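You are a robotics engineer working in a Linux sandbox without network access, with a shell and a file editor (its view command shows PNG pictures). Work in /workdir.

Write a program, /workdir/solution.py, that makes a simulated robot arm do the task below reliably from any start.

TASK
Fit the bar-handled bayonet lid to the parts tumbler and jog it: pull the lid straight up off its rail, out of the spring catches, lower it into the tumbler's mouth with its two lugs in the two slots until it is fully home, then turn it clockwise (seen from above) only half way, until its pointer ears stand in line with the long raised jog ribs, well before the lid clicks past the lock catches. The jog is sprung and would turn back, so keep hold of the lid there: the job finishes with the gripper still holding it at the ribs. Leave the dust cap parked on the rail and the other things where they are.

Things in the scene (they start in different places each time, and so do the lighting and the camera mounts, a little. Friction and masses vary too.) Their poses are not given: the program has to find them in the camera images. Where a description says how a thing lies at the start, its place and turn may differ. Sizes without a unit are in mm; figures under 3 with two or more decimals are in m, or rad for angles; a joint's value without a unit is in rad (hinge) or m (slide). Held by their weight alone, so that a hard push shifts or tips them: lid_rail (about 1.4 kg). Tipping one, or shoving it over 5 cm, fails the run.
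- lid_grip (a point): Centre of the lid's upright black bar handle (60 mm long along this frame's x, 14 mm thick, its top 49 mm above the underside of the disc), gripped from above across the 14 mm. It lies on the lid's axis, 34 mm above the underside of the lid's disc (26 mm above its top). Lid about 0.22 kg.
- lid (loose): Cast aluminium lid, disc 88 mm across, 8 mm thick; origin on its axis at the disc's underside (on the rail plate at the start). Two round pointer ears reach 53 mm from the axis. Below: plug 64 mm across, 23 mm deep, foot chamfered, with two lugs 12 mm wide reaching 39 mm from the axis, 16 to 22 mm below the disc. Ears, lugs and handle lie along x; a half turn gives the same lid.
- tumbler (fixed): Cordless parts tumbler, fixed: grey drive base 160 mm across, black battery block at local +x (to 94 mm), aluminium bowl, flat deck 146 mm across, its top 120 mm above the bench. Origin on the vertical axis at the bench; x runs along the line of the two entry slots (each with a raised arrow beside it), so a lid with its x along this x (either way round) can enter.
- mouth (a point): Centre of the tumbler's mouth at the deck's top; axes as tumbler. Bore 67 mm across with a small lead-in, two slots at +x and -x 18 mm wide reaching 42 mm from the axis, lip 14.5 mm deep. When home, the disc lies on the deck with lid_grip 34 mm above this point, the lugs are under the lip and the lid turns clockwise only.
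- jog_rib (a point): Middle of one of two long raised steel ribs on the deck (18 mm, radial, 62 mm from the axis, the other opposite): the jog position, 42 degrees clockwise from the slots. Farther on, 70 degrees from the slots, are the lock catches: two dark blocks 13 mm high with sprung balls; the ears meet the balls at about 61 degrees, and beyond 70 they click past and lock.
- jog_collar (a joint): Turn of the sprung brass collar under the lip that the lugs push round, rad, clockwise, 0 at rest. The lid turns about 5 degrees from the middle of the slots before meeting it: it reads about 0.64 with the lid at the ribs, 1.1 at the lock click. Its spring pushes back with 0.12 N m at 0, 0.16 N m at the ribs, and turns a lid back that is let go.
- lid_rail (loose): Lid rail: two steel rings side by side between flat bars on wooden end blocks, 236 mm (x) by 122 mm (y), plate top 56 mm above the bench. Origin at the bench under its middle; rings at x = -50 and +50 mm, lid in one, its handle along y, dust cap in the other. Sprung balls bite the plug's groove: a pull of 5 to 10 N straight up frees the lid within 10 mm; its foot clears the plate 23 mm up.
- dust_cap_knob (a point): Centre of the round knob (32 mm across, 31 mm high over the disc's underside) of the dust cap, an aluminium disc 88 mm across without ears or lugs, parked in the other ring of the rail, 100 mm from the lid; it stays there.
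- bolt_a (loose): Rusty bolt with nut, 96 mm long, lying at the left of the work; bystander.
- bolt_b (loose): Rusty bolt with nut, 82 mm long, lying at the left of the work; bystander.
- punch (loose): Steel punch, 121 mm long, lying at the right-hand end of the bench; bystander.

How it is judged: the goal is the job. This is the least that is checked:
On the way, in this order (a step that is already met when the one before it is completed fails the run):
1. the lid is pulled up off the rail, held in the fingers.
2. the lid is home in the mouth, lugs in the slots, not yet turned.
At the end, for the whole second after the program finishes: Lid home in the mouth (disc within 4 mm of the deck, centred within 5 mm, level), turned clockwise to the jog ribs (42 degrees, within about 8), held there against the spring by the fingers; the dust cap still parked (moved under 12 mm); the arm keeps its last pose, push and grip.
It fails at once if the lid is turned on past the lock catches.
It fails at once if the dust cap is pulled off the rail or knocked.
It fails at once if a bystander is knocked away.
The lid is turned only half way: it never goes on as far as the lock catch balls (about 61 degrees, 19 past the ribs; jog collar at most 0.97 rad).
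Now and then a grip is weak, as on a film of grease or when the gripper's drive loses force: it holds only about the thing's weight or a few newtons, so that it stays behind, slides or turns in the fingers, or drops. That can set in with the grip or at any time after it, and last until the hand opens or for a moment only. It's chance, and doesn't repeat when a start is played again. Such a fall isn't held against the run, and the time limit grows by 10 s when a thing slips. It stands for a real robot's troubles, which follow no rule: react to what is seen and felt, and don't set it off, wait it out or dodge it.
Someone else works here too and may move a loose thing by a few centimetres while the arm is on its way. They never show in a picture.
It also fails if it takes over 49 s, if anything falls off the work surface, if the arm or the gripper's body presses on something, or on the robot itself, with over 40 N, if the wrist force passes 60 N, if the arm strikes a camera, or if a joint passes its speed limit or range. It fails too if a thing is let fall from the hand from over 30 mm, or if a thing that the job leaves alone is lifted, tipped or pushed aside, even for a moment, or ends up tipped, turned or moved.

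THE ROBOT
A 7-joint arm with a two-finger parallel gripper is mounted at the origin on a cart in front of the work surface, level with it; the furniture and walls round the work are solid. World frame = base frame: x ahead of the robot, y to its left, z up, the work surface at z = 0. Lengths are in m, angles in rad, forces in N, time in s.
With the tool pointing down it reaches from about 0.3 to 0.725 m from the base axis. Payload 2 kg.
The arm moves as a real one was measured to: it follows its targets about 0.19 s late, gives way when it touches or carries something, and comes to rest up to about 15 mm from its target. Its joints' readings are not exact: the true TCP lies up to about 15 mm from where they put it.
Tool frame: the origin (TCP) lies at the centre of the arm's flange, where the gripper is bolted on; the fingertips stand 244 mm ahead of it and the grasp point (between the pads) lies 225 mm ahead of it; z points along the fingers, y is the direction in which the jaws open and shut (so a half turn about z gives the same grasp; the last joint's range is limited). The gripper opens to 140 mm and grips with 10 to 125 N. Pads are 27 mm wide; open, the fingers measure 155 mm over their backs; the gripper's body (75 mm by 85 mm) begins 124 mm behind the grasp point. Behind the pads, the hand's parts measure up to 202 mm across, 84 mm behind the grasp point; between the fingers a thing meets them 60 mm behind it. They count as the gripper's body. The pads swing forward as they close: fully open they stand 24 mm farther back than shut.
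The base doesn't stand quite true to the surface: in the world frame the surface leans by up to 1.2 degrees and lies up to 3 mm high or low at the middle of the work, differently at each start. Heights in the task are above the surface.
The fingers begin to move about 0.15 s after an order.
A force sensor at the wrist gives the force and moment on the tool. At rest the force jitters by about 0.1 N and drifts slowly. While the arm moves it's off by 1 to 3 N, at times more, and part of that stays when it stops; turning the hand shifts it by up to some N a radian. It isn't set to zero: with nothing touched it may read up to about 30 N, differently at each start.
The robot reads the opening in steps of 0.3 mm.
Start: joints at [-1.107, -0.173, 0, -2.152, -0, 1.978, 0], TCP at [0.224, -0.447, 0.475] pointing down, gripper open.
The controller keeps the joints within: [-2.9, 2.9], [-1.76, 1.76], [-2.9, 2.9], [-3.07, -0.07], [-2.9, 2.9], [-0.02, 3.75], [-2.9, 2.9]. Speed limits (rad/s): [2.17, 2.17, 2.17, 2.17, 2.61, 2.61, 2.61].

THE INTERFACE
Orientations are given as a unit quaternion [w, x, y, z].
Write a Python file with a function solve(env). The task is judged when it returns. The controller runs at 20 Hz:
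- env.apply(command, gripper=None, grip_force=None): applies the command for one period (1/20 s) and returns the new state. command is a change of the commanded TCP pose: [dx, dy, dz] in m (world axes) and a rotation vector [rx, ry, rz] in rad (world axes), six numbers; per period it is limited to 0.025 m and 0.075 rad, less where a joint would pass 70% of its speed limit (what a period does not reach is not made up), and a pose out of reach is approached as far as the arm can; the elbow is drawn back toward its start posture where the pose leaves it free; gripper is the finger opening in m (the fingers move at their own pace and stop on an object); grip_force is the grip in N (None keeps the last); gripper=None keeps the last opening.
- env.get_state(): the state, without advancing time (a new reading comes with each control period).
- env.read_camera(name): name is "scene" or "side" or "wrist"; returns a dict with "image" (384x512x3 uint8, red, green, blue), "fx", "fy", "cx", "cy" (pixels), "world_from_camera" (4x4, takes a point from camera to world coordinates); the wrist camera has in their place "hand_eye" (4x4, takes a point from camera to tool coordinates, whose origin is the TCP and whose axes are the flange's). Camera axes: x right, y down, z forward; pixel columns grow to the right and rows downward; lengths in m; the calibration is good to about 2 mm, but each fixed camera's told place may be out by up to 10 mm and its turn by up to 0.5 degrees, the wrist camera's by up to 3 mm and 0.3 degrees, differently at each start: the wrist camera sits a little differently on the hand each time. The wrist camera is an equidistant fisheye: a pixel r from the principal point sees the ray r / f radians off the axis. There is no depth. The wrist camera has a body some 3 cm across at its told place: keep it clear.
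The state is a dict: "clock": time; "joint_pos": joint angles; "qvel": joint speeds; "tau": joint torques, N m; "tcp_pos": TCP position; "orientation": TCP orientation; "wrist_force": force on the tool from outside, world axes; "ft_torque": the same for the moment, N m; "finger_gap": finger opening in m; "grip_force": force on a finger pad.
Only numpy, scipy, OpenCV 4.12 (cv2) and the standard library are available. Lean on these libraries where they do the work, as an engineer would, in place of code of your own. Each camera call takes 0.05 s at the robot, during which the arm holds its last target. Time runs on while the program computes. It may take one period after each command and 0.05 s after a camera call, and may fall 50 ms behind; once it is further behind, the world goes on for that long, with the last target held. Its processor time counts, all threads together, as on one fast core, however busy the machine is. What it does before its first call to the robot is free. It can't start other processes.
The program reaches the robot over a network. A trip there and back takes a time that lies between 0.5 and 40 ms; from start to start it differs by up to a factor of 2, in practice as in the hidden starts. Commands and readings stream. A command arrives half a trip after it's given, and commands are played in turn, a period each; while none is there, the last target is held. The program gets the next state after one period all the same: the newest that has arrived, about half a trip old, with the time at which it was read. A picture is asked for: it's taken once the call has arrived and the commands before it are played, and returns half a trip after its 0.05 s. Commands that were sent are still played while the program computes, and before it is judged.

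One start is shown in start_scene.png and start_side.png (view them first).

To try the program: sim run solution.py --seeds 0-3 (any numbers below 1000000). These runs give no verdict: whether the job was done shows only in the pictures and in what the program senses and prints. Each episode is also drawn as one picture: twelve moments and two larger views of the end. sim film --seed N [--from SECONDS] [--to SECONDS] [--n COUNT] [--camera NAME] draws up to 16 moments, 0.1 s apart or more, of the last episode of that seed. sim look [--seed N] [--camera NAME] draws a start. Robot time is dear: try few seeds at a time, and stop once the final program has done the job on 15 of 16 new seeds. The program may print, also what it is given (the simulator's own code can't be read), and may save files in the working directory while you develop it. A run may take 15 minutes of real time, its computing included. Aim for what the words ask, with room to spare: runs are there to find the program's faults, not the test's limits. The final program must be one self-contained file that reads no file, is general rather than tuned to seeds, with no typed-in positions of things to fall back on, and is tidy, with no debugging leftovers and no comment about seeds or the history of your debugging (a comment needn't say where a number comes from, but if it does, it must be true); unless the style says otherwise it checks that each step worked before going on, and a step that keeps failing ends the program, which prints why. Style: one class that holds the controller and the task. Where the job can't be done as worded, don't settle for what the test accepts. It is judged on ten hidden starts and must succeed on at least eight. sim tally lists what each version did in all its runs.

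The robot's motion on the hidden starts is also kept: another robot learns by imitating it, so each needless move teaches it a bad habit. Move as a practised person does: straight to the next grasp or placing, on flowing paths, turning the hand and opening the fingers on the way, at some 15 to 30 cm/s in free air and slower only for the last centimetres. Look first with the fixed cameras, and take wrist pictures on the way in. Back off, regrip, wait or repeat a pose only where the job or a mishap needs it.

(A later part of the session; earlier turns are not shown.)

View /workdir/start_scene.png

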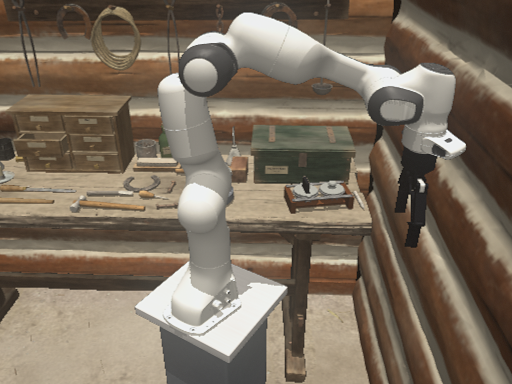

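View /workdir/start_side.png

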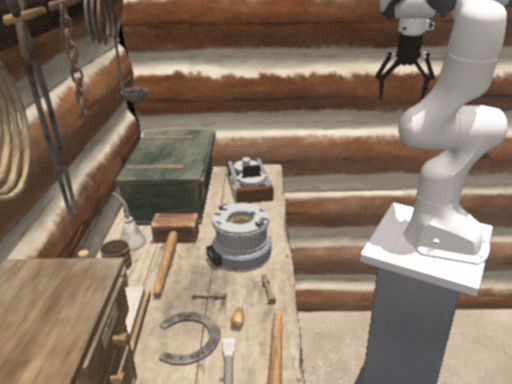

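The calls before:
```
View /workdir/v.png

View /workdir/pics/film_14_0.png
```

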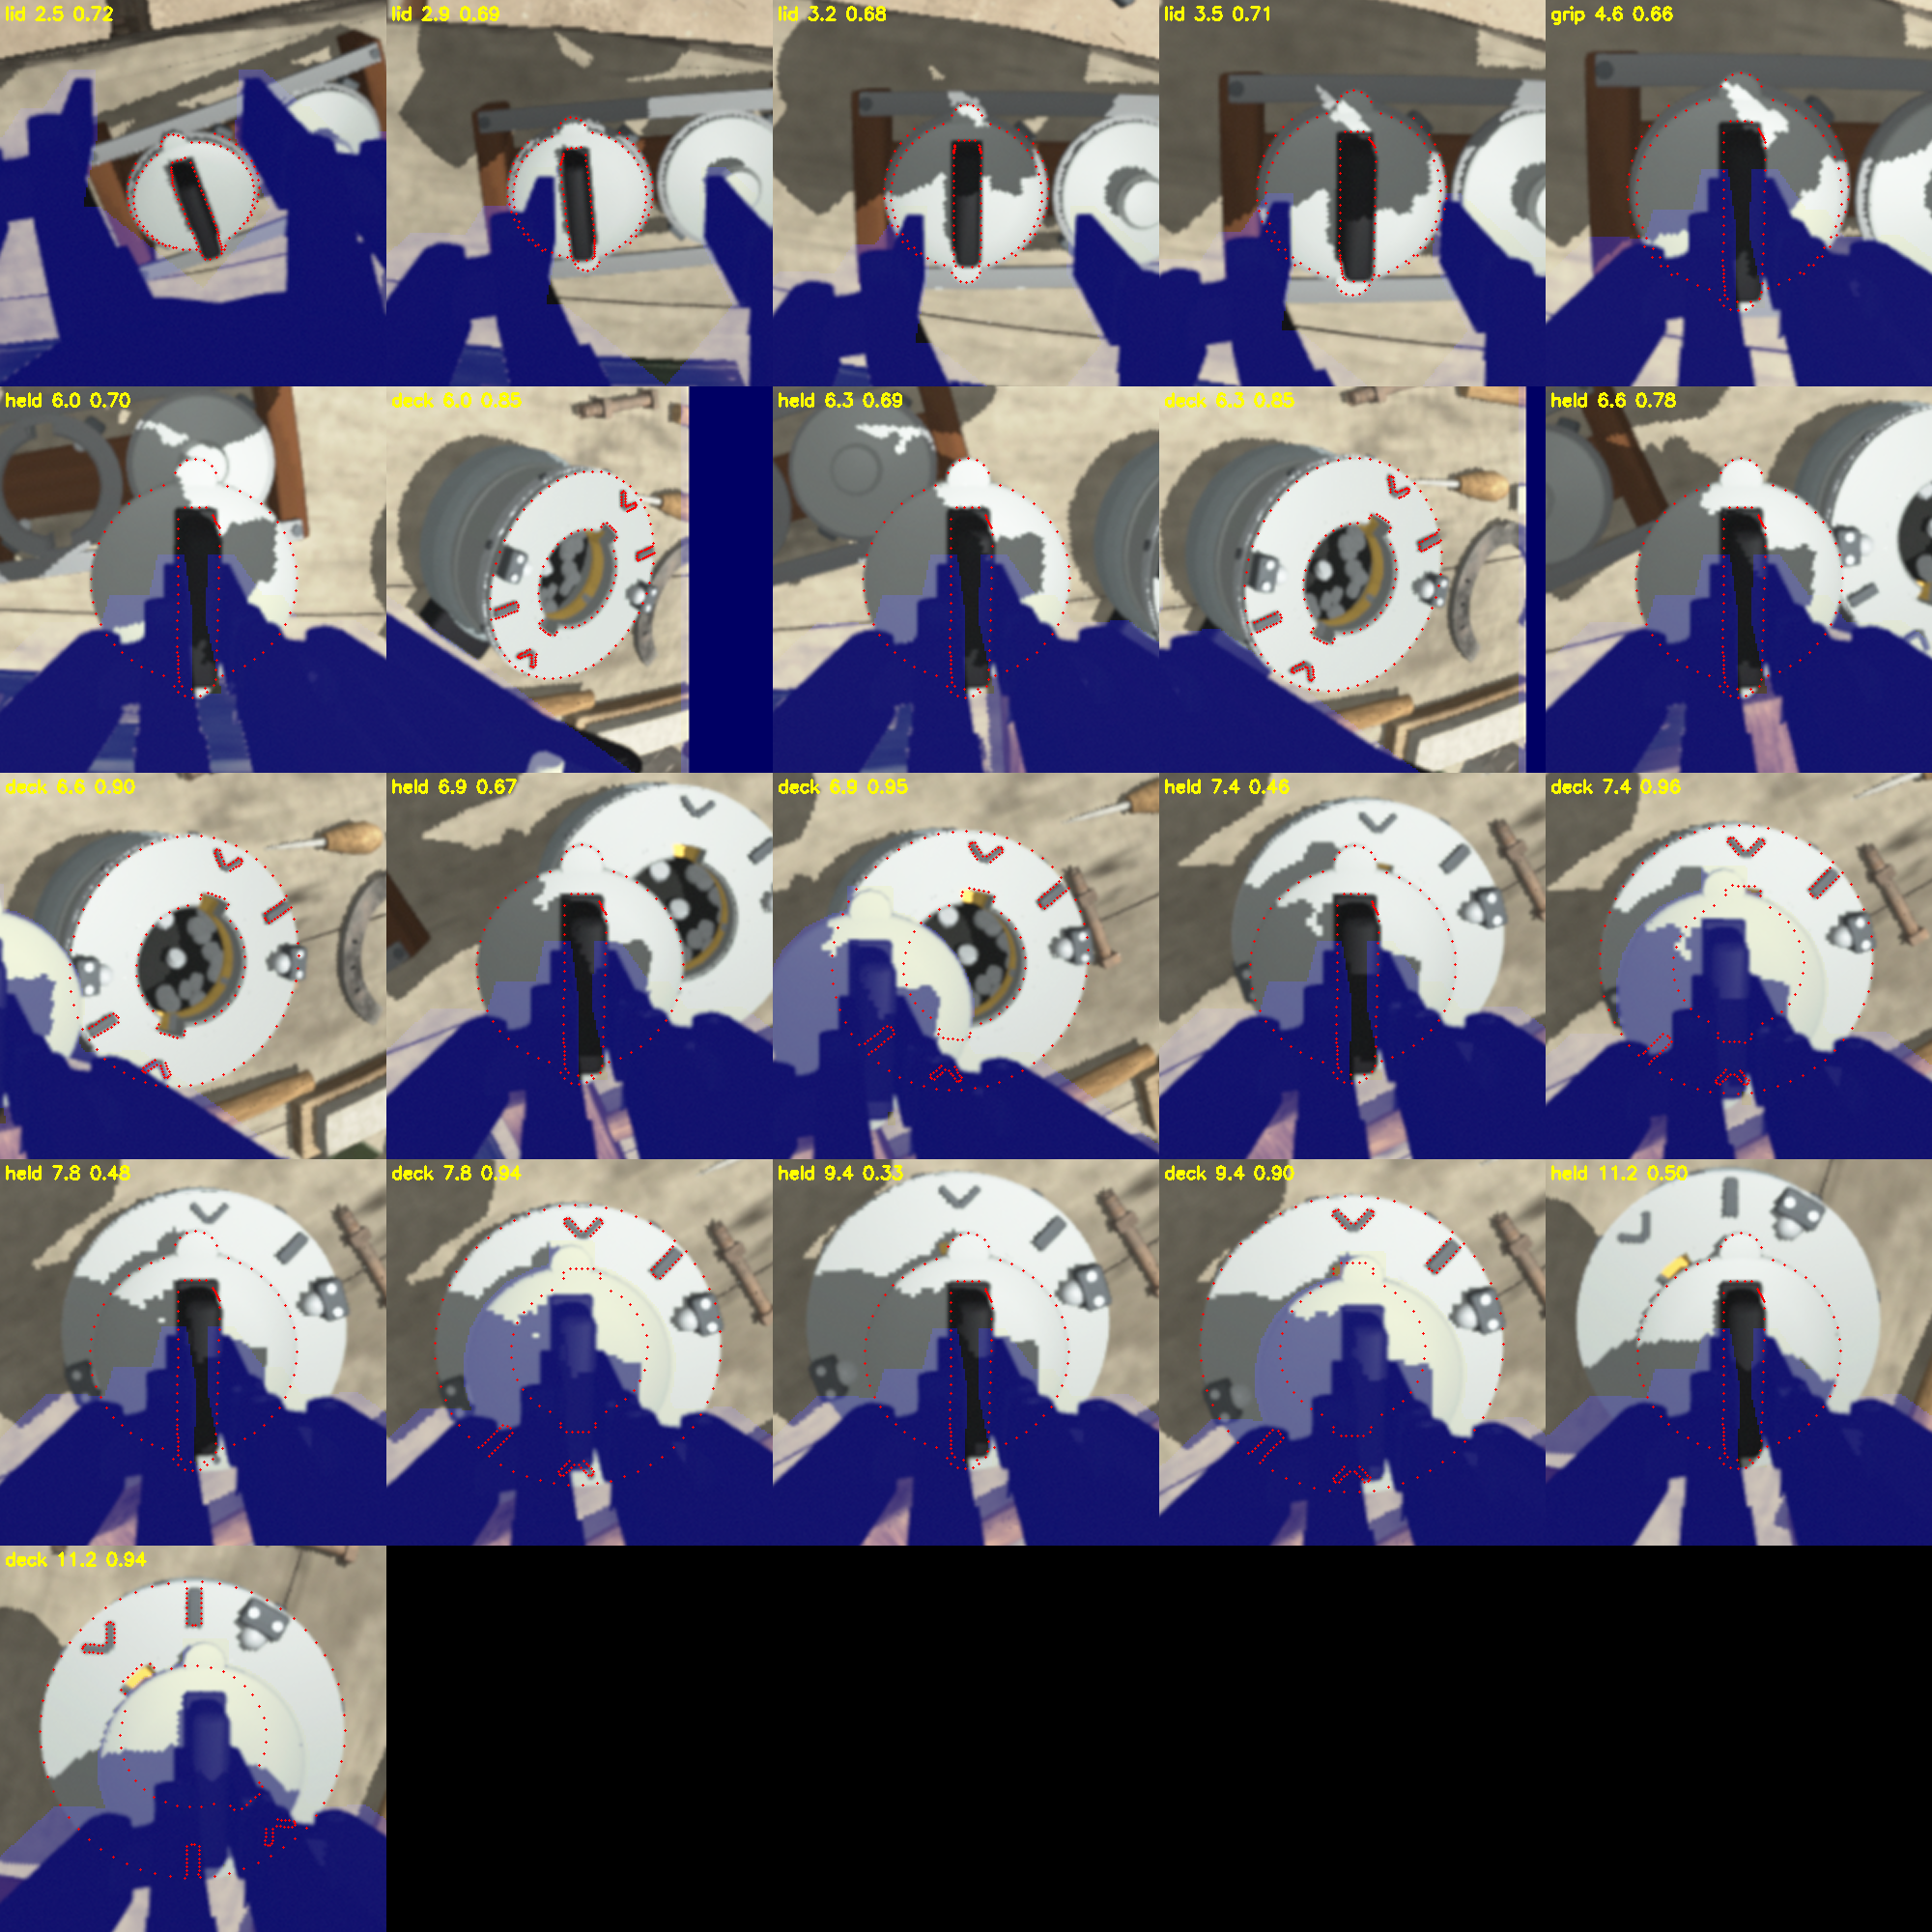

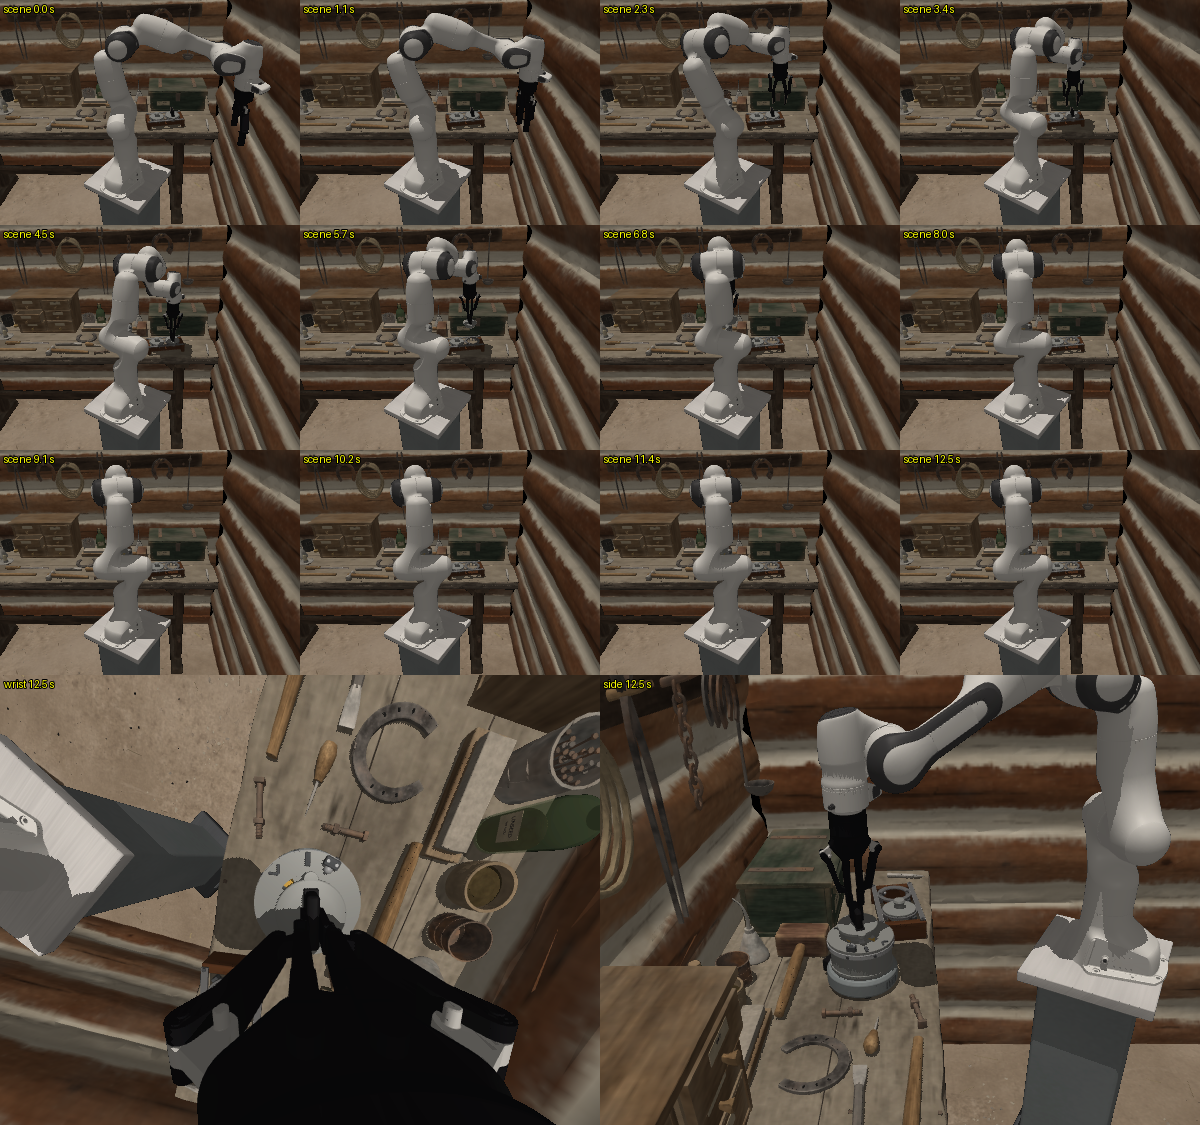

